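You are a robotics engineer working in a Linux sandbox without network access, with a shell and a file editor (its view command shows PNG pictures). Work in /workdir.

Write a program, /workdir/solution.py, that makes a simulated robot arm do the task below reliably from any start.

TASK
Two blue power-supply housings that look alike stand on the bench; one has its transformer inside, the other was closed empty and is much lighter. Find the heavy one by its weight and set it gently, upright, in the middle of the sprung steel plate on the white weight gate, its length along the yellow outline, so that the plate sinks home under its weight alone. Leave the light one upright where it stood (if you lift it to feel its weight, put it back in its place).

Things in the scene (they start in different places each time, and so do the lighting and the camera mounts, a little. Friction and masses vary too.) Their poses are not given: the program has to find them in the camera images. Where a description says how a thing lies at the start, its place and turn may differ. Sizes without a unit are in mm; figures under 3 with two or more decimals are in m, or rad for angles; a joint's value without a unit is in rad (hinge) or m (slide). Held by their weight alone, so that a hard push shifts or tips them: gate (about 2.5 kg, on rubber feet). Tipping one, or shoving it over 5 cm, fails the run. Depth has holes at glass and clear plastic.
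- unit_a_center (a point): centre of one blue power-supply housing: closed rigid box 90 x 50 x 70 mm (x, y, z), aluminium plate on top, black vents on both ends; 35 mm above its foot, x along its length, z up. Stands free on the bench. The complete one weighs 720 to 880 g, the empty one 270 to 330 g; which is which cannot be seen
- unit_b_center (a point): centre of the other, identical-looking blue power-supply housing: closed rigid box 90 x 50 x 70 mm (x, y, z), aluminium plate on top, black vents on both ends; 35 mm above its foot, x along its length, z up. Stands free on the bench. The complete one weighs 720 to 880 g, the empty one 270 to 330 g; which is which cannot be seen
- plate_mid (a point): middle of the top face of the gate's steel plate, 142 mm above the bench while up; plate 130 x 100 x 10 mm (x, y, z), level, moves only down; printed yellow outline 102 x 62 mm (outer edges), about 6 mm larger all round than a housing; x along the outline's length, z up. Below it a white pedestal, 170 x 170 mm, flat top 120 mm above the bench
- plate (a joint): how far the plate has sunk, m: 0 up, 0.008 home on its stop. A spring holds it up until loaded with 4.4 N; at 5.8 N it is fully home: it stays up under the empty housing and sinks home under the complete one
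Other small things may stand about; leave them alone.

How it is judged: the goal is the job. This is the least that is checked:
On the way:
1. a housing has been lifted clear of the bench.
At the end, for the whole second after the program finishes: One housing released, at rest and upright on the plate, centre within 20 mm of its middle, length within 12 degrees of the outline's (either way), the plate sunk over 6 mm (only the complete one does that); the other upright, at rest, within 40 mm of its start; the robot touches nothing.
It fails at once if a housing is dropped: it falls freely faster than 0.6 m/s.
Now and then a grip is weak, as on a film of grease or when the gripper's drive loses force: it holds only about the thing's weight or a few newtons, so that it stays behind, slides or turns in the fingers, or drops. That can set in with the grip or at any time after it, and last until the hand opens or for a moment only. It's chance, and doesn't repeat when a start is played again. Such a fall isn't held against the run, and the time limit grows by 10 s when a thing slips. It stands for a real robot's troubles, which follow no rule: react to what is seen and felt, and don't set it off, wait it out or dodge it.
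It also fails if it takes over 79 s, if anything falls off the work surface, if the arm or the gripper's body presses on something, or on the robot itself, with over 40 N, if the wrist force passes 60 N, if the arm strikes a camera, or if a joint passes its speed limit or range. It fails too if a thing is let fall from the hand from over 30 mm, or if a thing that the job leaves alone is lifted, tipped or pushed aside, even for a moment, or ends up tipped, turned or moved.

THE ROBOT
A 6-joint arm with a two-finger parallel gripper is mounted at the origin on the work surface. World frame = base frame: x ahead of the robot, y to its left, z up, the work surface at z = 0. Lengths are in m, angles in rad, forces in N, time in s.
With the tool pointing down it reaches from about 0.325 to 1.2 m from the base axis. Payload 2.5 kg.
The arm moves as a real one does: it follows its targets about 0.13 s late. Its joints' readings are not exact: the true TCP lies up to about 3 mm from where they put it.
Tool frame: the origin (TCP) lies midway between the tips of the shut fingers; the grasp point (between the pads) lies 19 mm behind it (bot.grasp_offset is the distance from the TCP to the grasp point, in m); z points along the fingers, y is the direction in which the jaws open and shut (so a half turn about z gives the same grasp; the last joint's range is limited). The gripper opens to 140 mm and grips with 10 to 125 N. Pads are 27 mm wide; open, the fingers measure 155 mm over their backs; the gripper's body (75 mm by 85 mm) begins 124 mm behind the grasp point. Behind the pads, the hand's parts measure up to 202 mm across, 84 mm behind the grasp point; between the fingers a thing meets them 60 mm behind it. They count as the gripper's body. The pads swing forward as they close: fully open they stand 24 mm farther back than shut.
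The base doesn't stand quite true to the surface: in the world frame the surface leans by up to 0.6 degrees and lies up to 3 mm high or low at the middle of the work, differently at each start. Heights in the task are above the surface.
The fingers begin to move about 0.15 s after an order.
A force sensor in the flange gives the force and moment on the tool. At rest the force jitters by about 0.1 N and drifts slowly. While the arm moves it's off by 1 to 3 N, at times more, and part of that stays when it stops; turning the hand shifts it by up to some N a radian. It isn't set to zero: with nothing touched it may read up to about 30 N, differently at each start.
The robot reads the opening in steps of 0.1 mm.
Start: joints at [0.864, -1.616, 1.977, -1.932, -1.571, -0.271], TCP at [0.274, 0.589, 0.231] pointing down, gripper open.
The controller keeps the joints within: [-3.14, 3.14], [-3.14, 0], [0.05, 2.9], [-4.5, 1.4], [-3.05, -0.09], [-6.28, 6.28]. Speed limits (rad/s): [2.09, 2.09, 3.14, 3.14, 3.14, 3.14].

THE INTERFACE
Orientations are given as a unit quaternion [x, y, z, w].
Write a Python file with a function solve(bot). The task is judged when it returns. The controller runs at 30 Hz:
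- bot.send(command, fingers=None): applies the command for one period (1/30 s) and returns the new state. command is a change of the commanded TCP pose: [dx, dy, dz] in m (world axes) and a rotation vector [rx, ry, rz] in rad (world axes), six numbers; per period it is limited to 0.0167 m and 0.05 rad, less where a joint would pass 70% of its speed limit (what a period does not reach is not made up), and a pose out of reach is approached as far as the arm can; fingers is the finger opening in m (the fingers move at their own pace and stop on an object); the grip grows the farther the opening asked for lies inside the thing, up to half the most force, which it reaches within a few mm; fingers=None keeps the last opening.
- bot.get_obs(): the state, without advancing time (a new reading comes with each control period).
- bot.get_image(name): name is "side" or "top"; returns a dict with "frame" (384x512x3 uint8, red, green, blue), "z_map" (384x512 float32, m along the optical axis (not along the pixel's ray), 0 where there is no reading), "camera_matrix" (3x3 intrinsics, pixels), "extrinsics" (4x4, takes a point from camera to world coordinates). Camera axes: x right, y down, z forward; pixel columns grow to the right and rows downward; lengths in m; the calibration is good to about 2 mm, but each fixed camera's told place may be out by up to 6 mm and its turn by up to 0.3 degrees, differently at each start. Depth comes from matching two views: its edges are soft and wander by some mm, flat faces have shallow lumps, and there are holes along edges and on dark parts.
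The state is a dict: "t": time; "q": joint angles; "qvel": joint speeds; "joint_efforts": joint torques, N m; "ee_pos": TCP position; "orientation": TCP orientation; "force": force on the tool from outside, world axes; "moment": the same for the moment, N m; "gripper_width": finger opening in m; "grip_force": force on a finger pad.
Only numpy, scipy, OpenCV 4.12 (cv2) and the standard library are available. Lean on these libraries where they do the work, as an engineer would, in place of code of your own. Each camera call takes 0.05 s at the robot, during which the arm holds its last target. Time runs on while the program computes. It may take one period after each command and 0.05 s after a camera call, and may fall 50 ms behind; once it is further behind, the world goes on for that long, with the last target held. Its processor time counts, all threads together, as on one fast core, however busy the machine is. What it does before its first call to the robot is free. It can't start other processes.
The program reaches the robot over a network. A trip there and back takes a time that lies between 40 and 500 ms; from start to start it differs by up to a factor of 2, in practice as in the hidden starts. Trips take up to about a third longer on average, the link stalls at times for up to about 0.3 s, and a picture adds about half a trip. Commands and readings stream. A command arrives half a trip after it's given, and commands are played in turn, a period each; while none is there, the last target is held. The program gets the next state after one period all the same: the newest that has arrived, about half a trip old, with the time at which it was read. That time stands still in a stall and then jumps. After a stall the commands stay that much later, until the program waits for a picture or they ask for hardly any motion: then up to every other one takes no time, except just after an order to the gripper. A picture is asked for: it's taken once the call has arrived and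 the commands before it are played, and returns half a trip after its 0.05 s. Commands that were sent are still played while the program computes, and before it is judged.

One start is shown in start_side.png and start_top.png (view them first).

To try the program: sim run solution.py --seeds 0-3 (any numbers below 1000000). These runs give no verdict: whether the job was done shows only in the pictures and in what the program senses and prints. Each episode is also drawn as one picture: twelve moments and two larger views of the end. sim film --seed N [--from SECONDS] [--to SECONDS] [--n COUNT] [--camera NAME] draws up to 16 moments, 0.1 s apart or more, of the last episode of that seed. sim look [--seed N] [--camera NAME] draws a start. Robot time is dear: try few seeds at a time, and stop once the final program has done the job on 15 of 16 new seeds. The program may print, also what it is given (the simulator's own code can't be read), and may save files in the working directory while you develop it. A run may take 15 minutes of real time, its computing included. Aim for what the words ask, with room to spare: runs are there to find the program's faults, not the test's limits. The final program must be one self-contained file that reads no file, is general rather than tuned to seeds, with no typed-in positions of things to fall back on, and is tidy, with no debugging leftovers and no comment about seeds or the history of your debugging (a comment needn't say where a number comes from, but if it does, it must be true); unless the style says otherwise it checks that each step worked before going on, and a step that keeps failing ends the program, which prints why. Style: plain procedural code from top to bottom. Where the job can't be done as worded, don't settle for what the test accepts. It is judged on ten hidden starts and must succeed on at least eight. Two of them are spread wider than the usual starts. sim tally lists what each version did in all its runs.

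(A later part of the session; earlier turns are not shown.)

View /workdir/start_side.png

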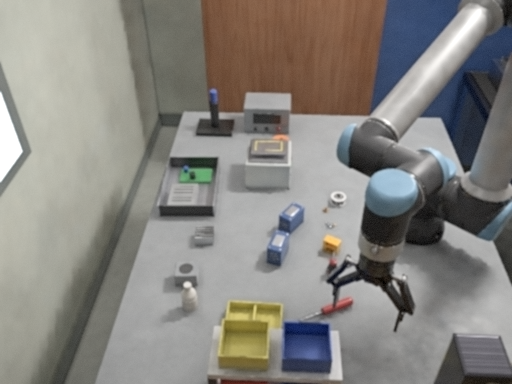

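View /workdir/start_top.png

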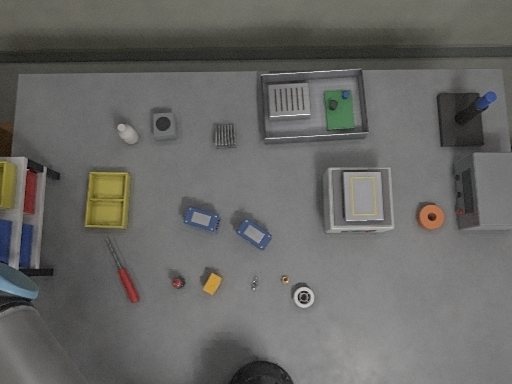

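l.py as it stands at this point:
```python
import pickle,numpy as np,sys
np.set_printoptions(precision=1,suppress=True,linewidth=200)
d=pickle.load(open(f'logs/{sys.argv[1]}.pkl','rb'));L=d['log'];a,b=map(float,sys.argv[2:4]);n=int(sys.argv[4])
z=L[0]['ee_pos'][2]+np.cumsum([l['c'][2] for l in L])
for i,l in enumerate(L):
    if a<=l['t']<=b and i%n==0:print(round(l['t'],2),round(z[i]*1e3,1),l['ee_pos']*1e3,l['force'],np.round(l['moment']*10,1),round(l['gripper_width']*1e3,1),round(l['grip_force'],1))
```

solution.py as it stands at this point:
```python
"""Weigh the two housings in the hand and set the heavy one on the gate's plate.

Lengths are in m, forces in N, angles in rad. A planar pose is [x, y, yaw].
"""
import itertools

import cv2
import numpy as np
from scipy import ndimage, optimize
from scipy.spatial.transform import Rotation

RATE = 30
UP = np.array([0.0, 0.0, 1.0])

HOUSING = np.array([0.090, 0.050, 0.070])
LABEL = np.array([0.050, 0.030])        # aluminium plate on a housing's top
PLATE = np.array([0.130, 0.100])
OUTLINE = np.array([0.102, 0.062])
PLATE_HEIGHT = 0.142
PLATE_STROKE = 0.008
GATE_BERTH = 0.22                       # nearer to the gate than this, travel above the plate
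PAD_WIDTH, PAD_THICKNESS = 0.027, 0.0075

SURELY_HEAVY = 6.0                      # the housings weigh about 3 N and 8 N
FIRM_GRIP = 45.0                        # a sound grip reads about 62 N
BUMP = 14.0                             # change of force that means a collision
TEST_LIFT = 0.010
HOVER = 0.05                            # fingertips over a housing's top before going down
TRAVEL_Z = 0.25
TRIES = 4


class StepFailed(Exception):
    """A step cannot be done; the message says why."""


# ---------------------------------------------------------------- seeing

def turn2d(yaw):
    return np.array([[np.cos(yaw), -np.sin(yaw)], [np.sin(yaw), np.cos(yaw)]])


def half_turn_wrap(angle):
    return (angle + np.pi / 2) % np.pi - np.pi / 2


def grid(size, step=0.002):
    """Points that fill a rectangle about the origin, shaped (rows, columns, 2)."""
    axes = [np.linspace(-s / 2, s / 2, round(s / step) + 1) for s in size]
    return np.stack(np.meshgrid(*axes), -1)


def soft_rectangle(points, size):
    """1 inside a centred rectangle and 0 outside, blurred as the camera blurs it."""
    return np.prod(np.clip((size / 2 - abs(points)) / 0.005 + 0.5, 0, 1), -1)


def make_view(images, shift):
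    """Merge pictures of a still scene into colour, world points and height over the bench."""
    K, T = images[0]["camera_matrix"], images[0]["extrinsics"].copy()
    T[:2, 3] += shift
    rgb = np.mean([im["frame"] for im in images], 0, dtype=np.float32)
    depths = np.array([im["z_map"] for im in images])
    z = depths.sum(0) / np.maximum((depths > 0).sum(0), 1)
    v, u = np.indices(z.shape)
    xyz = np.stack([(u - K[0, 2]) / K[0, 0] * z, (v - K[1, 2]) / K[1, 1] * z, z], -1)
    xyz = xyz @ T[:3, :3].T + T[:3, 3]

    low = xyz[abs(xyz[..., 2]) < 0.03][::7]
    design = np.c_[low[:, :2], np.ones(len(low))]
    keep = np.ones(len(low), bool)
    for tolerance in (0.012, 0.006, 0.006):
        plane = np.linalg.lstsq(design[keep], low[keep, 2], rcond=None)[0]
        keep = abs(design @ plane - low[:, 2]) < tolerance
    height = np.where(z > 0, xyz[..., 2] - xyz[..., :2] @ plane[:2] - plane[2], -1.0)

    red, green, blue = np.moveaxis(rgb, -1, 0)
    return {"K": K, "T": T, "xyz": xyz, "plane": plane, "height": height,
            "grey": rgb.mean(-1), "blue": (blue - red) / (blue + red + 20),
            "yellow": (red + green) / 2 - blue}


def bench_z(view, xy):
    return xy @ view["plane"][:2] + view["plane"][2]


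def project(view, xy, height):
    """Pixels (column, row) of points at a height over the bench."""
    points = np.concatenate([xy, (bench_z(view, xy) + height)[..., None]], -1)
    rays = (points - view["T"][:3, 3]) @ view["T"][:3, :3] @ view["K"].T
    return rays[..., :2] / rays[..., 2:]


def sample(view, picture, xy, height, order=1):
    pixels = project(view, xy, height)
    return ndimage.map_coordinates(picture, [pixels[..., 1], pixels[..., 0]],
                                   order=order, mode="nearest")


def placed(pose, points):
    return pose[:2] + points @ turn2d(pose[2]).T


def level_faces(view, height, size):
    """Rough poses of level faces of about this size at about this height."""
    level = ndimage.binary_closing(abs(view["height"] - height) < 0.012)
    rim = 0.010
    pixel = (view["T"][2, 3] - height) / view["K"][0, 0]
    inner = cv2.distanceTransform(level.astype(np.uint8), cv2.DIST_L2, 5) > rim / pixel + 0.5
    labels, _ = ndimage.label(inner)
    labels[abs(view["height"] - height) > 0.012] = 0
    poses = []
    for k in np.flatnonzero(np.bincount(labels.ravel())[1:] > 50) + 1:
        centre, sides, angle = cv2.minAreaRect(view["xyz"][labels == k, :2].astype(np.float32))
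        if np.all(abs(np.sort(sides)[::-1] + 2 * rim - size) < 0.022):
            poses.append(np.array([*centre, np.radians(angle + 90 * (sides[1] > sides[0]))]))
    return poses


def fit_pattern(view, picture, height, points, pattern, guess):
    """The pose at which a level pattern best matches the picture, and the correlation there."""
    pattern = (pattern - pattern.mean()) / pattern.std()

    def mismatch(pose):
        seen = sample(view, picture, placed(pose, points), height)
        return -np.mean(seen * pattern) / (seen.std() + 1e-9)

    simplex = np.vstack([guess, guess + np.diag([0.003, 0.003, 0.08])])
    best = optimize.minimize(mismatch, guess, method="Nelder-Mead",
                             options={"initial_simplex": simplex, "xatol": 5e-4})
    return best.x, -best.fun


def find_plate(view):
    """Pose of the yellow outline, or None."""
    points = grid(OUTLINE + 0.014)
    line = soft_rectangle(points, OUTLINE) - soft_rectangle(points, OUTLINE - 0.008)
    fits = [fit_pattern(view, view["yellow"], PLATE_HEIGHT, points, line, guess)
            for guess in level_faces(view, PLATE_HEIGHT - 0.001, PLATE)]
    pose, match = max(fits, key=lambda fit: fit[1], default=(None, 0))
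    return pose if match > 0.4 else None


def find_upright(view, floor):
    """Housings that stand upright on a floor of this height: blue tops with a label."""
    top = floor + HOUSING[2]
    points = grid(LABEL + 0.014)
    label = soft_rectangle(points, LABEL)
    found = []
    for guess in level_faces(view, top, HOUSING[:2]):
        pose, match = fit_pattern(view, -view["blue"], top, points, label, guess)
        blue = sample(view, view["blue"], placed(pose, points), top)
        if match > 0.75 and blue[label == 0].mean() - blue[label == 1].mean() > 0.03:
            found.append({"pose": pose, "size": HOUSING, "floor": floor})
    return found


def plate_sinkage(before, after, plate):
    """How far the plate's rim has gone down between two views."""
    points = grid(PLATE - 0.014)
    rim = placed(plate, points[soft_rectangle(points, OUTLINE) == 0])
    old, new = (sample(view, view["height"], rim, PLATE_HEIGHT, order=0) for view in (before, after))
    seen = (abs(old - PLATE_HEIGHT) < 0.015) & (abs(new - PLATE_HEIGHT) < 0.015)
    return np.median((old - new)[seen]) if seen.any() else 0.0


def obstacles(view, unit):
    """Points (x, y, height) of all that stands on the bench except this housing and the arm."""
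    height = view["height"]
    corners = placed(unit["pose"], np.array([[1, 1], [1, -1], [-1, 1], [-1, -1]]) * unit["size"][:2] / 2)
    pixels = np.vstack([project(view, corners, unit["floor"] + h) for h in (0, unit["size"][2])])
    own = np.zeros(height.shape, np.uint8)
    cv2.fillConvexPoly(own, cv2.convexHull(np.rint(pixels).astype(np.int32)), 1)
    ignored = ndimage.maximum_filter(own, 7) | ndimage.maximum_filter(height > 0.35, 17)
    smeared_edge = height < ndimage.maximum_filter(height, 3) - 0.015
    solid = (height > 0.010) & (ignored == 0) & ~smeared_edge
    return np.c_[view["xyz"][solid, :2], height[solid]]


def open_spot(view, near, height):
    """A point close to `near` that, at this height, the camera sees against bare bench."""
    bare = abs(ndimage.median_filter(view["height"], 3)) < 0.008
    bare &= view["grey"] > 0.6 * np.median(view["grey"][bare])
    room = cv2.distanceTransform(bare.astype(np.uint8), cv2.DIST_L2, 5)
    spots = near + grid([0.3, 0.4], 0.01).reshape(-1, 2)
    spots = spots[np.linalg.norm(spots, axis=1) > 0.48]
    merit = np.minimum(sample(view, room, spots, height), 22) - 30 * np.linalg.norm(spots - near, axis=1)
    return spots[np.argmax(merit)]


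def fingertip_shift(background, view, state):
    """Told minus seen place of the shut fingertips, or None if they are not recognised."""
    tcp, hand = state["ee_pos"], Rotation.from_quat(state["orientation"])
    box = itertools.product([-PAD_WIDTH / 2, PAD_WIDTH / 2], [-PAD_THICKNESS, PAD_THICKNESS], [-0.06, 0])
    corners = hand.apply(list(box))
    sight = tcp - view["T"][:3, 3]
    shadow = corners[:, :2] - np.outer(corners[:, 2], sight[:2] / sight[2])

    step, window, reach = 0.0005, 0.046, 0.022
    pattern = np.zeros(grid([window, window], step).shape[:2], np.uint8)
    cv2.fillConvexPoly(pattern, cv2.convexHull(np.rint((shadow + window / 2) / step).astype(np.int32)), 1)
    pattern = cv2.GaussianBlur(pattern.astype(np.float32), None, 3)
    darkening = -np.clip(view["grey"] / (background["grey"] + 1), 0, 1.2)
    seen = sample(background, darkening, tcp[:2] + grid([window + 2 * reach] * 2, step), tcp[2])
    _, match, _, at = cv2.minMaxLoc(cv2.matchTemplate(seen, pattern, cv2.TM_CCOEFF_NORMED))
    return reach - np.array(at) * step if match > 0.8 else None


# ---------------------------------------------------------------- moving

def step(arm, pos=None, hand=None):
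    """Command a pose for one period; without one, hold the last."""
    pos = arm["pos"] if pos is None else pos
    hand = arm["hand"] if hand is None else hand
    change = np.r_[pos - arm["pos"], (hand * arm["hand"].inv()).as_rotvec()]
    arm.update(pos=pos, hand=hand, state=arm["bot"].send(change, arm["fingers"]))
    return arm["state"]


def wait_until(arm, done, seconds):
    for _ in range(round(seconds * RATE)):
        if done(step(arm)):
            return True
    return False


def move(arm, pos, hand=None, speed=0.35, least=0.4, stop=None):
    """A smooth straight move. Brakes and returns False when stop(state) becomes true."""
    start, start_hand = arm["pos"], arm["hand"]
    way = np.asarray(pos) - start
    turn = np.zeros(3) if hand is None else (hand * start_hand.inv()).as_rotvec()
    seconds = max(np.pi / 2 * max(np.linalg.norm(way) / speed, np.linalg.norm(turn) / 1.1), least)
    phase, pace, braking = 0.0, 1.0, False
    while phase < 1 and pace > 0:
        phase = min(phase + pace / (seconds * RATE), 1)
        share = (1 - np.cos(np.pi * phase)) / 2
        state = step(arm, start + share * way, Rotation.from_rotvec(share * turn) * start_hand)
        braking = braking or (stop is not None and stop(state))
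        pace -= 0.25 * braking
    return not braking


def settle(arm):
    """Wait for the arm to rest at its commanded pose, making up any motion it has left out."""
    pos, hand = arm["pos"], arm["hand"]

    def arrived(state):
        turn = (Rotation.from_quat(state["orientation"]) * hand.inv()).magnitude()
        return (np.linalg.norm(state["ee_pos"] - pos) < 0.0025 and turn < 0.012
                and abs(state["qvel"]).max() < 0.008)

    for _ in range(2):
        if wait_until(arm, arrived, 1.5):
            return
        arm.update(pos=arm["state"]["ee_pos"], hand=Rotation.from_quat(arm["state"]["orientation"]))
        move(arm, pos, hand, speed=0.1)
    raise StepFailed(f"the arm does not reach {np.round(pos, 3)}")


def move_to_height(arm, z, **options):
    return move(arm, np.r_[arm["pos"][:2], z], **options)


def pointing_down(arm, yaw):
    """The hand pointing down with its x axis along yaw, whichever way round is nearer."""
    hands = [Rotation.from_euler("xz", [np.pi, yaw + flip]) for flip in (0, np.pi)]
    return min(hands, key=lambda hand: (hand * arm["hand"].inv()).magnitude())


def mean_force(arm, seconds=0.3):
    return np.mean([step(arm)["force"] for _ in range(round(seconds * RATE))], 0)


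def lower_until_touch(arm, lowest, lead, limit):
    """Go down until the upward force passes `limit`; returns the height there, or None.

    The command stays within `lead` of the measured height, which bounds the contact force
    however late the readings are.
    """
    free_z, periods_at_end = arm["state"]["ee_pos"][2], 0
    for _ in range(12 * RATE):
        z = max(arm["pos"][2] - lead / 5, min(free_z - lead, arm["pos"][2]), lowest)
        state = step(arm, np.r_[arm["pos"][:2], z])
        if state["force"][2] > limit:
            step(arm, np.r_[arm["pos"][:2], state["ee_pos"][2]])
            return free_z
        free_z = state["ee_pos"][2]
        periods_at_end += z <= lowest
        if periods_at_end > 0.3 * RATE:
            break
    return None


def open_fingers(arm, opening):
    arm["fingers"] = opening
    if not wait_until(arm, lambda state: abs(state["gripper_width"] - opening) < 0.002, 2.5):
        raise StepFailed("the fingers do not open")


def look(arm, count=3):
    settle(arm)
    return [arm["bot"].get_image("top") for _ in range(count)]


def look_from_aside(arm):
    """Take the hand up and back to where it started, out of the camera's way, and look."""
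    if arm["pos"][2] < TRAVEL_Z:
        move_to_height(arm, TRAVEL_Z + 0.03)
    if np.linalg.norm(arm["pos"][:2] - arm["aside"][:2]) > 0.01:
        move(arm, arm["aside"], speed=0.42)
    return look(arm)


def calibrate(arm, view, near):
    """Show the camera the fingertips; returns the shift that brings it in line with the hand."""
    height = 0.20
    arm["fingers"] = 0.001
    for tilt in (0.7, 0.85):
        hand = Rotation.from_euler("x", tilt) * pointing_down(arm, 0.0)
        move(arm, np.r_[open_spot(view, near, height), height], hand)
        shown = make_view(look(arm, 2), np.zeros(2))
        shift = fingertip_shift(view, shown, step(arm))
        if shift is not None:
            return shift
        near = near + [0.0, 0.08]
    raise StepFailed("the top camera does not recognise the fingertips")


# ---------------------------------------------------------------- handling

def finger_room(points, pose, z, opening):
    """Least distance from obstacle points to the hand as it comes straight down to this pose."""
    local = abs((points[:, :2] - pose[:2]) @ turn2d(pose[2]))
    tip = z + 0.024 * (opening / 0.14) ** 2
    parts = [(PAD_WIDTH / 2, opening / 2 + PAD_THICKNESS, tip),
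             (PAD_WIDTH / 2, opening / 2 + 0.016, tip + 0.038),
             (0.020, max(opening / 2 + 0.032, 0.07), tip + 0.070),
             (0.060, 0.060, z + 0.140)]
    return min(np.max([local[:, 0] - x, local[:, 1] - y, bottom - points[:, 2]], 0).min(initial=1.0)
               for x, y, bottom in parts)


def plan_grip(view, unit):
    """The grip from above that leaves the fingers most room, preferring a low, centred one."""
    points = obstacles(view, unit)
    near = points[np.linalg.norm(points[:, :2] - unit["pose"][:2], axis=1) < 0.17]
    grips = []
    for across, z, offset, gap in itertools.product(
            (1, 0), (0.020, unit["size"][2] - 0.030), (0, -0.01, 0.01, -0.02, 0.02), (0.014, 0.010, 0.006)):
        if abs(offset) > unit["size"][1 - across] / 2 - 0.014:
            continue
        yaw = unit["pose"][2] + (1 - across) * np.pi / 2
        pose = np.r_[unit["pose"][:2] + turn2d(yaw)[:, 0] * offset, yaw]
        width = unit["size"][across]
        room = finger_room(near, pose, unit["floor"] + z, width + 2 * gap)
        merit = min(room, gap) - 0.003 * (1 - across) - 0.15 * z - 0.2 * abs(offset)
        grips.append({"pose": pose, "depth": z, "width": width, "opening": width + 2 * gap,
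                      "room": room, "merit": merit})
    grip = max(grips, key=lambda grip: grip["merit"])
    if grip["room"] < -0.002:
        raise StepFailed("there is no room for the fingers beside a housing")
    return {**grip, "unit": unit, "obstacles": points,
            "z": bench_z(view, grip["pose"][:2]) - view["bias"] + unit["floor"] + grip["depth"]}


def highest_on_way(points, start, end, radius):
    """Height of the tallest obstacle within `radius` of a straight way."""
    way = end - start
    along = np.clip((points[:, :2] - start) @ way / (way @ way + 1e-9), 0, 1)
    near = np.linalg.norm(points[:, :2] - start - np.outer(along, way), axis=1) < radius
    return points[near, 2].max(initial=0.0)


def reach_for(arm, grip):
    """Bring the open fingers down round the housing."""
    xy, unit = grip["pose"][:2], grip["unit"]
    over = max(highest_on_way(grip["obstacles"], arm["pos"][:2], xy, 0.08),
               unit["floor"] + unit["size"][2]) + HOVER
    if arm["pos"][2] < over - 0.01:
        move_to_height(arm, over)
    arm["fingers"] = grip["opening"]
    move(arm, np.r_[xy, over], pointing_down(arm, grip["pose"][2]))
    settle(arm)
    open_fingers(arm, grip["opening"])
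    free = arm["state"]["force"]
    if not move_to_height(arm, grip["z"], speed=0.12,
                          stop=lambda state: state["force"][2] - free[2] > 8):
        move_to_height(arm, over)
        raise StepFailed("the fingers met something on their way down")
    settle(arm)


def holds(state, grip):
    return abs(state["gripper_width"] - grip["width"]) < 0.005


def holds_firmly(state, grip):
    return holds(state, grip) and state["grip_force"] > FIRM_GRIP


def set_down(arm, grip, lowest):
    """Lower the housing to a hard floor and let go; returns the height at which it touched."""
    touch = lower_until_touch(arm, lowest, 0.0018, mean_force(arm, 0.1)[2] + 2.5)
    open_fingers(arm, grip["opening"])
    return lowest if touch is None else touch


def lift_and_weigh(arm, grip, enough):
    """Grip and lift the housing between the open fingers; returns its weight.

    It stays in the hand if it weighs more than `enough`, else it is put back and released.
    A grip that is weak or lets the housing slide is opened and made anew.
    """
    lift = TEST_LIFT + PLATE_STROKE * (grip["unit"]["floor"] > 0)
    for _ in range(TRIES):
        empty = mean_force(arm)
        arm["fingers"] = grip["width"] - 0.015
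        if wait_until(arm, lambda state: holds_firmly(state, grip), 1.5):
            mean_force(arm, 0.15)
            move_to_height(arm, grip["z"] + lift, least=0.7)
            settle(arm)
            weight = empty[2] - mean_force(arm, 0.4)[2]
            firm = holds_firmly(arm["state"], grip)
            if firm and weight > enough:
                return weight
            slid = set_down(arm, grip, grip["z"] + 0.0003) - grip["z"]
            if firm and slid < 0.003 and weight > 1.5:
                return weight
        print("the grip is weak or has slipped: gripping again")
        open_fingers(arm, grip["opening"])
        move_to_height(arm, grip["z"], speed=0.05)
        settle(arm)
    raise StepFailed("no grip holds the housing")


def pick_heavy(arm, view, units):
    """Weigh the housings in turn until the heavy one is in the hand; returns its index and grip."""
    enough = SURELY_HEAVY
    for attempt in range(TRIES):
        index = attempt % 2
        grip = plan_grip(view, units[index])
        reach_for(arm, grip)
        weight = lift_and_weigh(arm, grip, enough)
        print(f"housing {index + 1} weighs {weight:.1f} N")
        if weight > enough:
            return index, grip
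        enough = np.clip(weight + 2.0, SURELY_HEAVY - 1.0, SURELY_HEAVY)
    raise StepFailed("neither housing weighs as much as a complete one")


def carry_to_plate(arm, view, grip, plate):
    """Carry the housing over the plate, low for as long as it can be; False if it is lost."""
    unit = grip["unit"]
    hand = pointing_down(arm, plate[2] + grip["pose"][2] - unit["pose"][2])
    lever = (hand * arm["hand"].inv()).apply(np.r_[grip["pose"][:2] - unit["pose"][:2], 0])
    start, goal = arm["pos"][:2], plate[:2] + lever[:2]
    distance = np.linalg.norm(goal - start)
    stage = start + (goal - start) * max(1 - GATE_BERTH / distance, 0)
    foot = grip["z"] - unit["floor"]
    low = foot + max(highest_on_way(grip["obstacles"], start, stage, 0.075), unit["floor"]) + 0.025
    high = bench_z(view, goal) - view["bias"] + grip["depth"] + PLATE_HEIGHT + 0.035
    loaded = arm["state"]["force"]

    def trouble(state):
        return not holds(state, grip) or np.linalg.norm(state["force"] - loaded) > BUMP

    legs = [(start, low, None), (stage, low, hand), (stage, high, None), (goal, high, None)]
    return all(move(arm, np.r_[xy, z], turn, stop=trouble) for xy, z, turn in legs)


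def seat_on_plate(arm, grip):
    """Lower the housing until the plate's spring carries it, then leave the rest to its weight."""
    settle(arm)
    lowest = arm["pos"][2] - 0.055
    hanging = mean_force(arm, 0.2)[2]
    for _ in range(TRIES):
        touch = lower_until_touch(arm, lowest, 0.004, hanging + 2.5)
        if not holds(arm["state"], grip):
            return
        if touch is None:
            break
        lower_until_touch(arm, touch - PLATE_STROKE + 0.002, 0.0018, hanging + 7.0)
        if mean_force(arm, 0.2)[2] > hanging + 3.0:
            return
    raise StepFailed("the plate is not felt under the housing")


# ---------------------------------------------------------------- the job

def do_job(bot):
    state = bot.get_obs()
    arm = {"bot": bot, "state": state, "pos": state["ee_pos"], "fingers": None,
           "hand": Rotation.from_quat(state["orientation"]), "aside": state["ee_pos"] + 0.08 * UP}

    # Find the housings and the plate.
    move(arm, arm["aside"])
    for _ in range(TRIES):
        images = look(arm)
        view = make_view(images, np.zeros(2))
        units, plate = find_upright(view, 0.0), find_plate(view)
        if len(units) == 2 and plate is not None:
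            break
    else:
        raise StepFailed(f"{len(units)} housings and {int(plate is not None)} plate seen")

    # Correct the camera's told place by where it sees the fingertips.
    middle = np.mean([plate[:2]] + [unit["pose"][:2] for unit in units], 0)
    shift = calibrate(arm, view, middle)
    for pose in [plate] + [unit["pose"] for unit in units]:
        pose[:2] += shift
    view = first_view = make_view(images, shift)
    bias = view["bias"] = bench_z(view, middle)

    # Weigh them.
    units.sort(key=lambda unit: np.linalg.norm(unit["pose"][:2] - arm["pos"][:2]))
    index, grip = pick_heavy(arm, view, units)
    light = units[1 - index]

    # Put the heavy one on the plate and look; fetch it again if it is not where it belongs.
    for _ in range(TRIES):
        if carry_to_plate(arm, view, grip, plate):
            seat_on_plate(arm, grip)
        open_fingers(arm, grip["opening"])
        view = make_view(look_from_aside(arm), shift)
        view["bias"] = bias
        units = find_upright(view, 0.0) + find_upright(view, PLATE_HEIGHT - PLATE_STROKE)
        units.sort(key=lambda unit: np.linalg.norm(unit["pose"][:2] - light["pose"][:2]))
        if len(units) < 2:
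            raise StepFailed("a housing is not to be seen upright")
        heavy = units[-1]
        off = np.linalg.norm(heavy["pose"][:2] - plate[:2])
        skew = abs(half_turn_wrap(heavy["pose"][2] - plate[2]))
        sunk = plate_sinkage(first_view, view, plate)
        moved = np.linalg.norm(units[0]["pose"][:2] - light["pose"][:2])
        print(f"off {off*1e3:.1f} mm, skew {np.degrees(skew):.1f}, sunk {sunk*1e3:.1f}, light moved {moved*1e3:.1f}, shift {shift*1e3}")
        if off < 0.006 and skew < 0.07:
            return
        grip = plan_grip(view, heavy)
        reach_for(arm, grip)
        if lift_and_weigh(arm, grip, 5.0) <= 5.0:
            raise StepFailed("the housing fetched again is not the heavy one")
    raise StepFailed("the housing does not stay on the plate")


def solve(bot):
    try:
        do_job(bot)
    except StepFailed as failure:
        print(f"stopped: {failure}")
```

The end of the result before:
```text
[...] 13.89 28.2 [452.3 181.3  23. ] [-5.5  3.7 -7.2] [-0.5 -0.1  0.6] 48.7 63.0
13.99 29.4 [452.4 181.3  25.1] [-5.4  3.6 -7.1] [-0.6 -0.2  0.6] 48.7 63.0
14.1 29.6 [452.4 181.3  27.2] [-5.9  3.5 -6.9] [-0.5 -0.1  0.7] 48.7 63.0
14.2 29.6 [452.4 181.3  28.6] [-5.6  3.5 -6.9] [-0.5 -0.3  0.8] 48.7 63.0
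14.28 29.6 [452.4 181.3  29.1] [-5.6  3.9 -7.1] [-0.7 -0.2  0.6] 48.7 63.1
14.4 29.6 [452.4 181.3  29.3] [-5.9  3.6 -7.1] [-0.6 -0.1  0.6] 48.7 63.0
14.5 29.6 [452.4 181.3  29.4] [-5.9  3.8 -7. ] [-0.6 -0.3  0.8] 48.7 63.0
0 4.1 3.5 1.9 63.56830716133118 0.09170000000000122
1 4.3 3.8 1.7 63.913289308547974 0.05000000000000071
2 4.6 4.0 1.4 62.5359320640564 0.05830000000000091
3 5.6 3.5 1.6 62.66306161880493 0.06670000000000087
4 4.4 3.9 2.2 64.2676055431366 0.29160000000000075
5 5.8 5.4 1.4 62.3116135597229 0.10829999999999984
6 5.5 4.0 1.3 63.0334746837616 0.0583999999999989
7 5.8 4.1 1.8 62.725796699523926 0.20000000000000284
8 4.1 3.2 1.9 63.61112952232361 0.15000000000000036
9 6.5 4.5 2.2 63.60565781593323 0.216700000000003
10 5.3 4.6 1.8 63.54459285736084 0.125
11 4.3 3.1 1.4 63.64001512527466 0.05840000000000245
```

```bash
cd /workdir; python - <<'E'
s=open('solution.py').read()
def rep(a,b):
    global s
    assert s.count(a)==1,(s.count(a),a); s=s.replace(a,b)
rep('''def make_view(images, shift):
    """Merge pictures of a still scene into colour, world points and height over the bench."""''','''def make_view(images, shift=0.0):
    """Merge pictures of a still scene into colour, world points and height over the bench.

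    `shift` is added to the camera's told place.
    """''')
rep("T[:2, 3] += shift","T[:3, 3] += shift")
rep("make_view(look(arm, 2), np.zeros(2))","make_view(look(arm, 2))")
rep(' - view["bias"] + unit["floor"]',' + unit["floor"]')
rep('''TRIES = 4
''','''TRIES = 4
LAST_TOUCH_UP = 52.0                    # s; later than this, a fair placing is left as it is
''')
rep('''    for tilt in (0.7, 0.85):
        hand = Rotation.from_euler("x", tilt) * pointing_down(arm, 0.0)
        move(arm, np.r_[open_spot(view, near, height), height], hand)
''','''    for sideways in (0.0, 0.1, 0.2):
        hand = Rotation.from_euler("x", 0.7) * pointing_down(arm, 0.0)
        move(arm, np.r_[open_spot(view, near + [0.0, sideways], height), height], hand)
''')
rep('''            return shift
        near = near + [0.0, 0.08]
''','''            return np.r_[shift, -bench_z(view, near)]
''')
rep('''returns the shift that brings it in line with the hand."""''','''returns the shift that brings it in line with the hand.

    The shift also puts the bench at z = 0 at the point `near`.
    """''')
i=s.index('def carry_to_plate');j=s.index('def seat_on_plate')
s=s[:i]+'''def park(arm, grip, end):
    """Set the housing down on the nearest free place between where it was picked up and `end`."""
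    start = grip["pose"][:2]
    places = [start] + [xy for xy in np.linspace(start, end, 30)
                        if highest_on_way(grip["obstacles"], xy, xy, 0.085) == 0]
    place = min(places, key=lambda xy: np.linalg.norm(xy - arm["pos"][:2]))
    above = min(arm["pos"][2], grip["z"] + grip["unit"]["size"][2] - grip["depth"])
    for target in (np.r_[place, arm["pos"][2]], np.r_[place, above]):
        if not move(arm, target, speed=0.2, least=0.2, stop=lambda state: not holds(state, grip)):
            return
    settle(arm)
    set_down(arm, grip, grip["z"] - 0.005)


def carry_to_plate(arm, view, grip, plate):
    """Carry the housing over the plate, keeping low until the gate is near.

    If the grip gives way or the housing meets something, it is set down and False is returned.
    """
    unit = grip["unit"]
    hand = pointing_down(arm, plate[2] + grip["pose"][2] - unit["pose"][2])
    lever = (hand * arm["hand"].inv()).apply(np.r_[grip["pose"][:2] - unit["pose"][:2], 0])
    start, goal = arm["pos"][:2], plate[:2] + lever[:2]
    stage = start + (goal - start) * (1 - GATE_BERTH / max(np.linalg.norm(goal - start), GATE_BERTH))
    low = grip["z"] + highest_on_way(grip["obstacles"], start, stage, 0.075) + 0.025
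    high = bench_z(view, goal) + grip["depth"] + PLATE_HEIGHT + 0.035
    loaded = arm["state"]["force"]

    def jolted(state):
        return not holds(state, grip) or np.linalg.norm(state["force"] - loaded) > BUMP

    def slipping(state):
        return jolted(state) or not holds_firmly(state, grip)

    # On the last leg the plate is the nearest place to put down, so a weak grip goes on.
    legs = [(start, min(low, high), None, slipping), (stage, min(low, high), hand, slipping),
            (stage, high, None, slipping)] if unit["floor"] == 0 else []
    for xy, z, turn, stop in legs + [(goal, high, hand, jolted)]:
        if not move(arm, np.r_[xy, z], turn, speed=0.3, stop=stop):
            print("the housing is slipping or has met something: setting it down")
            park(arm, grip, stage)
            return False
    return True


'''+s[j:]
rep("lowest, 0.004, hanging + 2.5","lowest, 0.003, hanging + 2.5")
i=s.index('    # Find the housings and the plate.');j=s.index('def solve')
s=s[:i]+'''    # Find the housings and the plate.
    move(arm, arm["aside"])
    for _ in range(TRIES):
        images = look(arm)
        view = make_view(images)
        units, plate = find_upright(view, 0.0), find_plate(view)
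        if len(units) == 2 and plate is not None:
            break
    else:
        raise StepFailed(f"{len(units)} housings and {int(plate is not None)} plates are seen")

    # Correct the camera's told place by where it sees the fingertips.
    poses = [plate] + [unit["pose"] for unit in units]
    shift = calibrate(arm, view, np.mean(poses, 0)[:2])
    for pose in poses:
        pose[:2] += shift[:2]
    view = first_view = make_view(images, shift)

    # Weigh, the nearer one first.
    units.sort(key=lambda unit: np.linalg.norm(unit["pose"][:2] - arm["pos"][:2]))
    index, grip = pick_heavy(arm, view, units)
    light_place = units[1 - index]["pose"][:2]

    # Put the heavy one on the plate and look; fetch it again if it is not where it belongs.
    for _ in range(TRIES):
        if carry_to_plate(arm, view, grip, plate):
            seat_on_plate(arm, grip)
        open_fingers(arm, grip["opening"])
        view, light, heavy = survey(arm, shift, light_place)
        if heavy["floor"] > 0:
            off = np.linalg.norm(heavy["pose"][:2] - plate[:2])
            skew = np.degrees(abs(half_turn_wrap(heavy["pose"][2] - plate[2])))
            late = arm["state"]["t"] > LAST_TOUCH_UP
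            if (off < 0.006 and skew < 4) or (late and off < 0.015 and skew < 9):
                break
        elif (seen := find_plate(view)) is not None:
            plate = seen
        print("the heavy housing is not in the outline: fetching it again")
        grip = plan_grip(view, heavy)
        reach_for(arm, grip)
        if lift_and_weigh(arm, grip, MAYBE_HEAVY) <= MAYBE_HEAVY:
            raise StepFailed("the housing fetched again does not weigh as much as a complete one")
    else:
        set_down(arm, grip, grip["z"])
        raise StepFailed("the heavy housing does not come to stand in the outline")

    # Check the plate and the light one.
    sunk = plate_sinkage(first_view, view, plate)
    moved = np.linalg.norm(light["pose"][:2] - light_place)
    if sunk < PLATE_STROKE / 2:
        raise StepFailed("the plate has not sunk under the housing")
    if moved > 0.02:
        raise StepFailed(f"the light housing stands {moved * 1000:.0f} mm from its place")
    print(f"done: {off * 1000:.1f} mm and {skew:.1f} degrees off the outline, plate sunk "
          f"{sunk * 1000:.1f} mm, light housing {moved * 1000:.1f} mm from its place")


'''+s[j:]
rep('''SURELY_HEAVY = 6.0                      # the housings weigh about 3 N and 8 N''','''MAYBE_HEAVY, SURELY_HEAVY = 5.0, 6.0    # the housings weigh about 3 N and 8 N''')
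rep("SURELY_HEAVY - 1.0, SURELY_HEAVY","MAYBE_HEAVY, SURELY_HEAVY")
i=s.index('def look_from_aside');j=s.index('def calibrate')
s=s[:i]+'''def survey(arm, shift, light_place):
    """Take the hand out of the camera's way and look; returns the view, light and heavy housing."""
    move_to_height(arm, arm["aside"][2])
    move(arm, arm["aside"], speed=0.42)
    for _ in range(TRIES):
        view = make_view(look(arm), shift)
        units = find_upright(view, 0.0) + find_upright(view, PLATE_HEIGHT - PLATE_STROKE)
        units.sort(key=lambda unit: np.linalg.norm(unit["pose"][:2] - light_place))
        if len(units) == 2:
            return view, units[0], units[1]
    raise StepFailed(f"{len(units)} housings are seen standing upright")


'''+s[j:]
rep("TRAVEL_Z = 0.25\n","")
open('solution.py','w').write(s)
w=open('wrap.txt').read().replace('look_from_aside','survey').replace("'stand_up'","'park'");open('wrap.txt','w').write(w)
E
cat > t3.py <<'E'
import solution as S, pickle, numpy as np, cv2, glob
np.set_printoptions(precision=3,suppress=True)
fp=S.fit_pattern;rec=[]
def f(*a): r=fp(*a);rec.append(round(r[1],2));return r
S.fit_pattern=f
mm=cv2.minMaxLoc
def g(x): r=mm(x);rec.append(('tip',round(r[1],2)));return r
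cv2.minMaxLoc=g
for k in range(len(glob.glob('logs/*'))):
    d=pickle.load(open(f'logs/{k}.pkl','rb'));I=d['imgs'];rec.clear()
    v=S.make_view([i[2] for i in I[:3]]);U=S.find_upright(v,0);S.find_plate(v)
    pts=S.grid(S.LABEL+.014);lab=S.soft_rectangle(pts,S.LABEL)
    c=[(lambda b:round(b[lab==0].mean()-b[lab==1].mean(),2))(S.sample(v,v['blue'],S.placed(u['pose'],pts),.07)) for u in U]
    S.fingertip_shift(v,S.make_view([i[2] for i in I[3:5]]),d['log'][I[3][0]])
    e=S.make_view([i[2] for i in I[-3:]]);S.find_upright(e,.134)
    print(k,[x if isinstance(x,tuple) else float(x) for x in rec],np.array(c))
E
python t3.py
```

```text
0 [0.96, 0.95, 0.77, ('tip', 0.96), -0.02, 0.96] [0.1  0.17]
1 [0.97, 0.94, 0.76, ('tip', 0.96), 0.96] [0.16 0.09]
2 [0.96, 0.95, 0.77, ('tip', 0.94), 0.97] [0.17 0.16]
3 [0.97, 0.97, 0.78, ('tip', 0.95), 0.97] [0.19 0.18]
4 [0.97, 0.96, 0.77, ('tip', 0.96), 0.94] [0.17 0.17]
5 [0.95, 0.97, 0.77, ('tip', 0.97), 0.98] [0.19 0.18]
6 [0.96, 0.97, 0.02, 0.77, 0.11, ('tip', 0.97), 0.97] [0.18 0.16]
7 [0.96, 0.96, 0.78, ('tip', 0.98), 0.96] [0.14 0.14]
8 [0.97, 0.97, 0.76, ('tip', 0.97), 0.97] [0.15 0.15]
9 [0.97, 0.96, 0.25, 0.78, ('tip', 0.98), 0.97] [0.17 0.19]
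10 [0.95, 0.93, 0.77, ('tip', 0.98), 0.96] [0.18 0.11]
11 [0.96, 0.97, 0.78, ('tip', 0.97), 0.97] [0.19 0.19]
```

```bash
cd /workdir; cat > inj.txt <<'E'


_carry = carry_to_plate
_done = []
def carry_to_plate(arm, view, grip, plate):
    if not _done:
        _done.append(1); real = arm["bot"]; st = {"on": False, "over": False}; p0 = arm["pos"].copy()
        class Slack:
            def get_image(s, n): return real.get_image(n)
            def send(s, c, f=None):
                p = arm["state"]["ee_pos"]
                if not st["on"] and not st["over"] and (TRIGGER): st["on"] = True; print("slack at", np.round(p, 3), arm["state"]["t"])
                if st["on"] and f > grip["width"]: st["on"] = False; st["over"] = True
                if st["on"]: f = SLACK
                o = real.send(c, f)
                return dict(o, grip_force=20.0) if st["on"] and FAKE else o
        arm["bot"] = Slack()
    return _carry(arm, view, grip, plate)
E
mk(){ (cat solution.py; sed "s/TRIGGER/$2/; s/SLACK/$3/; s/FAKE/$4/" inj.txt; cat wrap.txt) > $1; }
mk inj_low.py 'np.linalg.norm(p[:2]-p0[:2])>0.02' 0.0499 False
mk inj_rise.py 'p[2]>0.11' 0.035 True
sim run inj_low.py --seeds 5; sim run inj_rise.py --seeds 2
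```

```text
seed 5: ran (48.64 s, 0.06 s of it while the program computed)
  peaks (forces smoothed over 0.04 s; joint_speed as a share of its limit): {'wrist_N': 17.8, 'joint_speed': 0.53}
  printed:
    housing 1 weighs 3.4 N
    housing 2 weighs 8.7 N
    slack at [0.495 0.275 0.122] 19.725
    the housing is slipping or has met something: setting it down
    the heavy housing is not in the outline: fetching it again
    done: 0.2 mm and 0.1 degrees off the outline, plate sunk 7.7 mm, light housing 1.0 mm from its place
    log 12 [('calibr', 4.8), ('reach_', 8.1), ('set_do', 12.3), ('lift_a', 12.3), ('reach_', 16.5), ('lift_a', 18.7), ('set_do', 22.3), ('park', 22.3), ('carry_', 22.3), ('survey', 26.2), ('reach_', 32.1), ('lift_a', 34.3), ('carry_', 37.9), ('seat_o', 42.1), ('survey', 46.8)] [(np.float64(0.05), 0.02, np.float64(1.0)), (np.float64(0.05), 0.02, np.float64(0.079)), (np.float64(0.05), 0.02, np.float64(0.088))]
seed 5 drawn, picture: /workdir/pics/film_22_5.png
1 run
seed 2: ran (49.82 s)
  peaks (forces smoothed over 0.04 s; joint_speed as a share of its limit): {'wrist_N': 14.57, 'joint_speed': 0.52}
  printed:
    housing 1 weighs 7.9 N
    slack at [ 0.587 -0.009  0.11 ] 13.6167
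    the housing is slipping or has met something: setting it down
    the heavy housing is not in the outline: fetching it again
    done: 0.6 mm and 0.1 degrees off the outline, plate sunk 7.8 mm, light housing 0.0 mm from its place
    log 13 [('calibr', 4.6), ('reach_', 8.9), ('lift_a', 11.1), ('set_do', 22.2), ('park', 22.2), ('carry_', 22.2), ('survey', 27.1), ('reach_', 34.0), ('lift_a', 36.2), ('carry_', 39.0), ('seat_o', 43.3), ('survey', 48.0)] [(np.float64(0.05), 0.02, np.float64(0.078)), (np.float64(0.05), 0.02, np.float64(0.064))]
seed 2 drawn, picture: /workdir/pics/film_23_2.png
1 run
```

```bash
cd /workdir; python l.py 12 19.5 22.5 2; sim film --seed 5 --from 19.4 --to 22.4 --n 12
```

```text
19.52 122.8 [494.8 293.2 121.7] [  1.   -8.1 -10.3] [-2.8 -0.9  3.2] 48.9 63.2
19.58 122.8 [494.8 289.2 121.9] [  0.6  -7.9 -10.2] [-2.7 -1.   3. ] 48.9 63.2
19.65 122.8 [495.  283.5 122. ] [  0.6  -7.6 -10.1] [-2.9 -0.8  2.9] 48.9 63.2
19.73 122.8 [495.3 275.1 122.1] [ 0.7 -7.7 -9.6] [-2.7 -0.7  2.8] 48.9 63.2
19.79 122.8 [495.6 266.  122.1] [ 1.1 -7.7 -9.8] [-3.  -0.8  2.9] 48.9 63.2
19.86 122.8 [496.1 255.2 122.1] [ 0.2 -8.  -9.6] [-3.1 -0.5  2.6] 48.9 63.2
19.92 122.8 [496.5 244.8 122.1] [  1.1  -8.9 -10.1] [-3.4 -0.8  2.6] 48.9 63.2
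19.98 122.8 [497.  231.6 122. ] [-0.1 -9.3 -8.1] [-3.9  1.2  2.5] 49.3 38.0
20.06 122.8 [497.7 215.3 122.2] [-0.6 -9.4 -8.3] [-4.1 -0.9  2.1] 49.9 3.3
20.12 122.8 [498.4 201.9 122.3] [ -0.3 -10.3  -5.6] [-4.9 -1.4  2.1] 49.9 2.4
20.18 122.8 [499.2 187.1 122.5] [  0.1 -12.   -4.1] [-7.9 -0.4  2.1] 49.9 1.1
20.25 122.8 [499.7 176.3 122.7] [  0.5 -12.1  -1.4] [-8.9 -0.7  2. ] 49.9 0.0
20.32 122.8 [499.9 170.9 122.8] [  0.2 -11.3  -1.7] [-7.3 -0.3  1.7] 49.9 0.0
20.39 119.3 [499.9 168.7 122.8] [  0.4 -10.7  -1.5] [-6.1 -0.4  1.8] 49.9 0.0
20.46 109.9 [499.9 168.  122.7] [  0.2 -10.3  -1.7] [-5.8 -0.4  1.9] 49.9 0.0
20.52 97.1 [500.  167.9 122.2] [ 0.5 -9.8 -0.7] [-5.6 -0.4  1.9] 49.9 0.0
20.59 84.5 [500.3 167.8 118.1] [  0.3 -10.3   0.2] [-6.  -0.2  1.7] 49.9 0.0
20.65 75.5 [500.4 167.8 111.3] [  0.4 -11.   -0.5] [-5.8 -0.6  1.7] 49.9 0.0
20.73 72.5 [500.4 167.8  99.3] [  0.2 -11.4  -1.3] [-5.8 -0.3  1.8] 49.9 0.0
20.79 72.5 [500.1 167.7  88.2] [ -0.1 -10.8  -2.9] [-6.  -0.3  1.8] 49.9 0.0
20.84 72.5 [499.8 167.7  81.5] [  0.5 -10.5  -3.1] [-5.8 -0.3  1.9] 49.9 0.0
20.93 72.5 [499.5 167.7  75.3] [  0.1 -10.7  -2.3] [-5.8 -0.3  1.6] 49.9 0.0
20.98 72.5 [499.6 167.7  73.6] [  0.3 -10.4  -1.6] [-5.9 -0.2  1.4] 49.9 0.0
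21.06 72.5 [499.7 167.7  72.9] [  0.3 -10.7  -1.5] [-6.  -0.3  1.7] 49.9 0.0
21.12 72.5 [499.8 167.7  72.7] [  0.2 -10.3  -1.4] [-6.  -0.3  1.6] 49.9 0.0
21.19 72.5 [499.9 167.7  72.6] [  0.4 -10.6  -1.4] [-5.9 -0.3  1.6] 49.9 0.0
21.24 72.5 [499.8 167.7  72.5] [  0.6 -10.6  -1.2] [-6.1 -0.5  1.7] 49.9 0.0
21.32 71.8 [499.9 167.7  72.5] [  0.6 -10.6  -1.3] [-5.8 -0.6  1.8] 49.9 0.0
21.38 71.1 [499.9 167.7  72.5] [  0.4 -10.8  -1. ] [-6.  -0.3  1.8] 49.9 0.0
21.46 70.7 [499.9 167.7  72.3] [  0.5 -10.4  -1.1] [-5.9 -0.6  1.7] 49.9 0.0
21.52 70.3 [499.9 167.7  71.9] [  0.6 -10.8  -1.3] [-5.9 -0.6  1.8] 49.9 0.0
21.58 69.9 [499.9 167.7  71.3] [  0.1 -10.4  -1.4] [-5.9 -0.3  1.6] 49.9 0.0
21.64 69.4 [499.9 167.7  70.9] [  0.1 -10.6  -1.2] [-6.  -0.5  1.6] 49.9 0.0
21.73 68.8 [499.9 167.7  70.4] [  0.2 -10.6  -1.5] [-5.8 -0.4  1.8] 49.9 0.0
21.78 68.4 [499.9 167.7  70. ] [  0.2 -10.3  -1.2] [-5.8 -0.4  1.7] 49.9 0.0
21.85 67.9 [499.9 167.7  69.6] [ -1.8 -10.2   4.6] [-5.4  7.3  1.3] 49.9 3.1
21.92 69.6 [500.2 167.7  69.4] [ -3.5 -10.5  12.7] [-6.7 14.4  1.7] 49.9 7.2
21.99 69.6 [500.7 167.7  69.4] [ -4.1 -10.5  17.8] [-7.2 16.5  1.7] 49.9 9.7
22.06 69.6 [500.6 167.7  69.6] [  1.  -10.5   3.8] [-5.8 -2.9  2.2] 49.9 2.6
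22.12 69.6 [500.4 167.7  69.7] [  1.6 -10.1   0.1] [-4.2 -6.1  1.4] 49.9 0.9
22.18 69.6 [500.1 167.7  69.7] [  0.3 -10.4  -1.5] [-5.6 -0.2  1.7] 57.8 0.0
22.24 69.6 [499.9 167.7  69.6] [  0.3 -10.4  -1.8] [-5.6 -0.3  1.6] 72.2 0.0
22.32 69.6 [499.9 167.7  69.6] [  0.3 -10.4  -1.7] [-5.7 -0.3  1.6] 78.0 0.0
22.39 71.8 [499.9 167.7  69.6] [  0.3 -10.3  -1.6] [-5.8 -0.4  1.6] 78.0 0.0
22.44 78.5 [499.9 167.7  69.6] [  0.4 -10.3  -1.5] [-5.6 -0.6  1.6] 78.0 0.0
picture: /workdir/pics/part_0_5.png
```

View /workdir/pics/part_0_5.png

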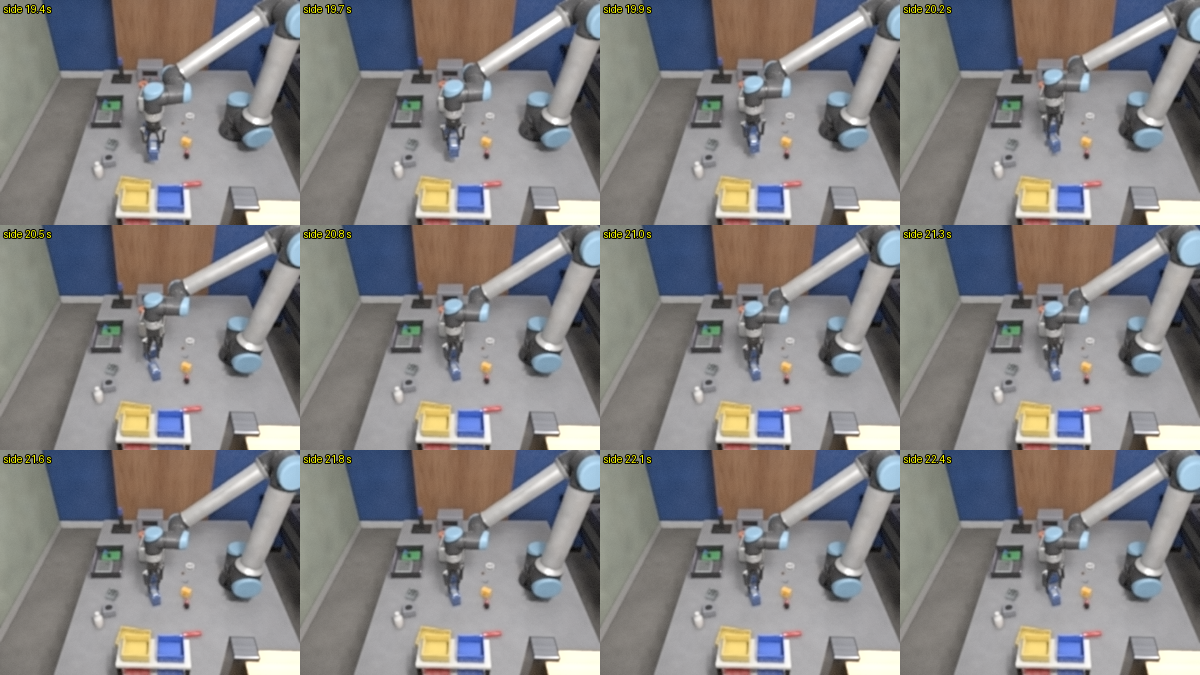

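```bash
cd /workdir; python - <<'E'
s=open('solution.py').read()
def rep(a,b):
    global s
    assert s.count(a)==1,(s.count(a),a); s=s.replace(a,b)
rep('''    return abs(state["gripper_width"] - grip["width"]) < 0.005
''','''    return abs(state["gripper_width"] - grip["width"]) < 0.005 and state["grip_force"] > 0.5
''')
i=s.index('    above = min(arm["pos"][2]');j=s.index('def carry_to_plate')
s=s[:i]+'''    # The housing may have slid down to the fingertips, so the last stretch is felt out.
    above = min(arm["pos"][2], grip["z"] - grip["depth"] + HOUSING[2] + 0.005)
    for target in (np.r_[place, arm["pos"][2]], np.r_[place, above]):
        while not move(arm, target, speed=0.2, least=0.2, stop=lambda state: not holds(state, grip)):
            settle(arm)
            if not holds(arm["state"], grip):
                return
    settle(arm)
    if holds(arm["state"], grip):
        set_down(arm, grip, grip["z"] - 0.005)


'''+s[j:]
i=s.index('    for _ in range(TRIES):\n        touch = lower');j=s.index('# ---------------------------------------------------------------- the job')
s=s[:i]+'''    if not holds(arm["state"], grip):
        return
    for _ in range(TRIES):
        touch = lower_until_touch(arm, lowest, 0.003, hanging + 2.5)
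        if touch is None:       # at plate level unfelt: the housing slides in the fingers
            return
        lower_until_touch(arm, touch - PLATE_STROKE + 0.002, 0.0018, hanging + 7.0)
        if mean_force(arm, 0.2)[2] > hanging + 3.0:
            return
    raise StepFailed("the plate does not take the housing's weight")


'''+s[j:]
open('solution.py','w').write(s)
E
mk(){ (cat solution.py; sed "s/TRIGGER/$2/; s/SLACK/$3/; s/FAKE/$4/" inj.txt; cat wrap.txt) > $1; }
mk inj_a.py 'p[2]>0.13' 0.0499 False
mk inj_b.py 'p[2]>0.17 and np.linalg.norm(p[:2]-plate[:2])<0.205' 0.0499 False
mk inj_c.py 'p[2]>0.17 and np.linalg.norm(p[:2]-plate[:2])<0.15' 0.0499 False
sim run inj_a.py --seeds 3 & sim run inj_b.py --seeds 4 & sim run inj_c.py --seeds 10; wait
```

```text
seed 10: ran (23.87 s, 0.05 s of it while the program computed)
  peaks (forces smoothed over 0.04 s; joint_speed as a share of its limit): {'wrist_N': 9.51, 'joint_speed': 0.52}
  printed:
    housing 1 weighs 7.3 N
    slack at [ 0.537 -0.218  0.193] 14.5
    done: 1.4 mm and 0.1 degrees off the outline, plate sunk 7.9 mm, light housing 0.0 mm from its place
    log 14 [('calibr', 5.5), ('reach_', 9.3), ('lift_a', 11.5), ('carry_', 14.9), ('seat_o', 17.0), ('survey', 22.0)] [(np.float64(0.05), 0.02, np.float64(0.094))]
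seed 4: ran (22.36 s, 0.05 s of it while the program computed)
  peaks (forces smoothed over 0.04 s; joint_speed as a share of its limit): {'wrist_N': 11.02, 'joint_speed': 0.48}
  printed:
    housing 1 weighs 8.5 N
    slack at [ 0.541 -0.083  0.196] 13.0583
    done: 1.0 mm and 0.2 degrees off the outline, plate sunk 7.4 mm, light housing 0.0 mm from its place
    log 15 [('calibr', 5.1), ('reach_', 8.3), ('lift_a', 10.5), ('carry_', 13.8), ('seat_o', 15.9), ('survey', 20.5)] [(np.float64(0.05), 0.02, np.float64(0.113))]
seed 10 drawn, picture: /workdir/pics/film_26_10.png
1 run
seed 4 drawn, picture: /workdir/pics/film_24_4.png
1 run
seed 3: ran (41.51 s, 0.1 s of it while the program computed)
  peaks (forces smoothed over 0.04 s; joint_speed as a share of its limit): {'wrist_N': 9.87, 'joint_speed': 0.52}
  printed:
    housing 1 weighs 8.1 N
    slack at [0.484 0.006 0.137] 12.5333
    the housing is slipping or has met something: setting it down
    the heavy housing is not in the outline: fetching it again
    done: 1.5 mm and 0.3 degrees off the outline, plate sunk 7.5 mm, light housing 0.0 mm from its place
    log 16 [('calibr', 5.2), ('reach_', 8.5), ('lift_a', 10.8), ('park', 13.7), ('carry_', 13.7), ('survey', 18.5), ('reach_', 25.0), ('lift_a', 27.3), ('carry_', 30.1), ('seat_o', 34.9), ('survey', 39.5)] [(np.float64(0.05), 0.02, np.float64(0.108)), (np.float64(0.05), 0.02, np.float64(0.039))]
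seed 3 drawn, picture: /workdir/pics/film_25_3.png
1 run
```

```bash
cd /workdir; sed -i 's/start, stage, 0.075)/start, stage, 0.085)/' solution.py; cat > inj2.txt <<'E'


_carry = carry_to_plate; _room = finger_room; _n = []
def finger_room(points, pose, z, opening):
    if _n: return _room(points, pose, z, opening)
    _k.append(1)
    return _room(points, pose, z, opening) if opening > 0.09 and z > 0.03 and (len(_k) - 1) % 9 >= 3 else -1
_k = []
def carry_to_plate(arm, view, grip, plate):
    if not _n: plate = plate + [0.008, -0.006, 0.15]; print("grip offset", grip["pose"] - grip["unit"]["pose"])
    _n.append(1)
    return _carry(arm, view, grip, plate)
_survey = survey
def survey(*a):
    r = _survey(*a); print("seen", r[2]["pose"]); return r
_fp = find_plate
def find_plate(v):
    r = _fp(v); print("plate (before shift)", r); return r
_cal = calibrate
def calibrate(*a):
    r = _cal(*a); print("shift", r); return r
E
cat solution.py inj2.txt wrap.txt > inj_d.py; sim run inj_d.py --seeds 8
```

```text
seed 8: ran (52.13 s)
  peaks (forces smoothed over 0.04 s; joint_speed as a share of its limit): {'wrist_N': 17.49, 'joint_speed': 0.54}
  printed:
    plate (before shift) [ 0.4419542  -0.23373123  0.1707087 ]
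    shift [-0.0005      0.002      -0.00233835]
    housing 1 weighs 3.3 N
    housing 2 weighs 8.7 N
    grip offset [0.         0.         1.57079633]
    seen [ 0.44829383 -0.23631939  0.31869072]
    the heavy housing is not in the outline: fetching it again
    seen [ 0.44094743 -0.23003161  0.17141132]
    done: 1.8 mm and 0.0 degrees off the outline, plate sunk 7.4 mm, light housing 0.7 mm from its place
    log 17 [('calibr', 5.2), ('reach_', 9.0), ('set_do', 13.1), ('lift_a', 13.1), ('reach_', 16.8), ('lift_a', 19.1), ('carry_', 22.5), ('seat_o', 27.1), ('survey', 32.1), ('reach_', 37.9), ('lift_a', 40.1), ('carry_', 40.5), ('seat_o', 45.5), ('survey', 50.2)] [(np.float64(0.09), np.float64(0.04), np.float64(0.054)), (np.float64(0.09), np.float64(0.04), np.float64(0.023)), (np.float64(0.05), 0.02, np.float64(0.024))]
seed 8 drawn, picture: /workdir/pics/film_27_8.png
1 run
```

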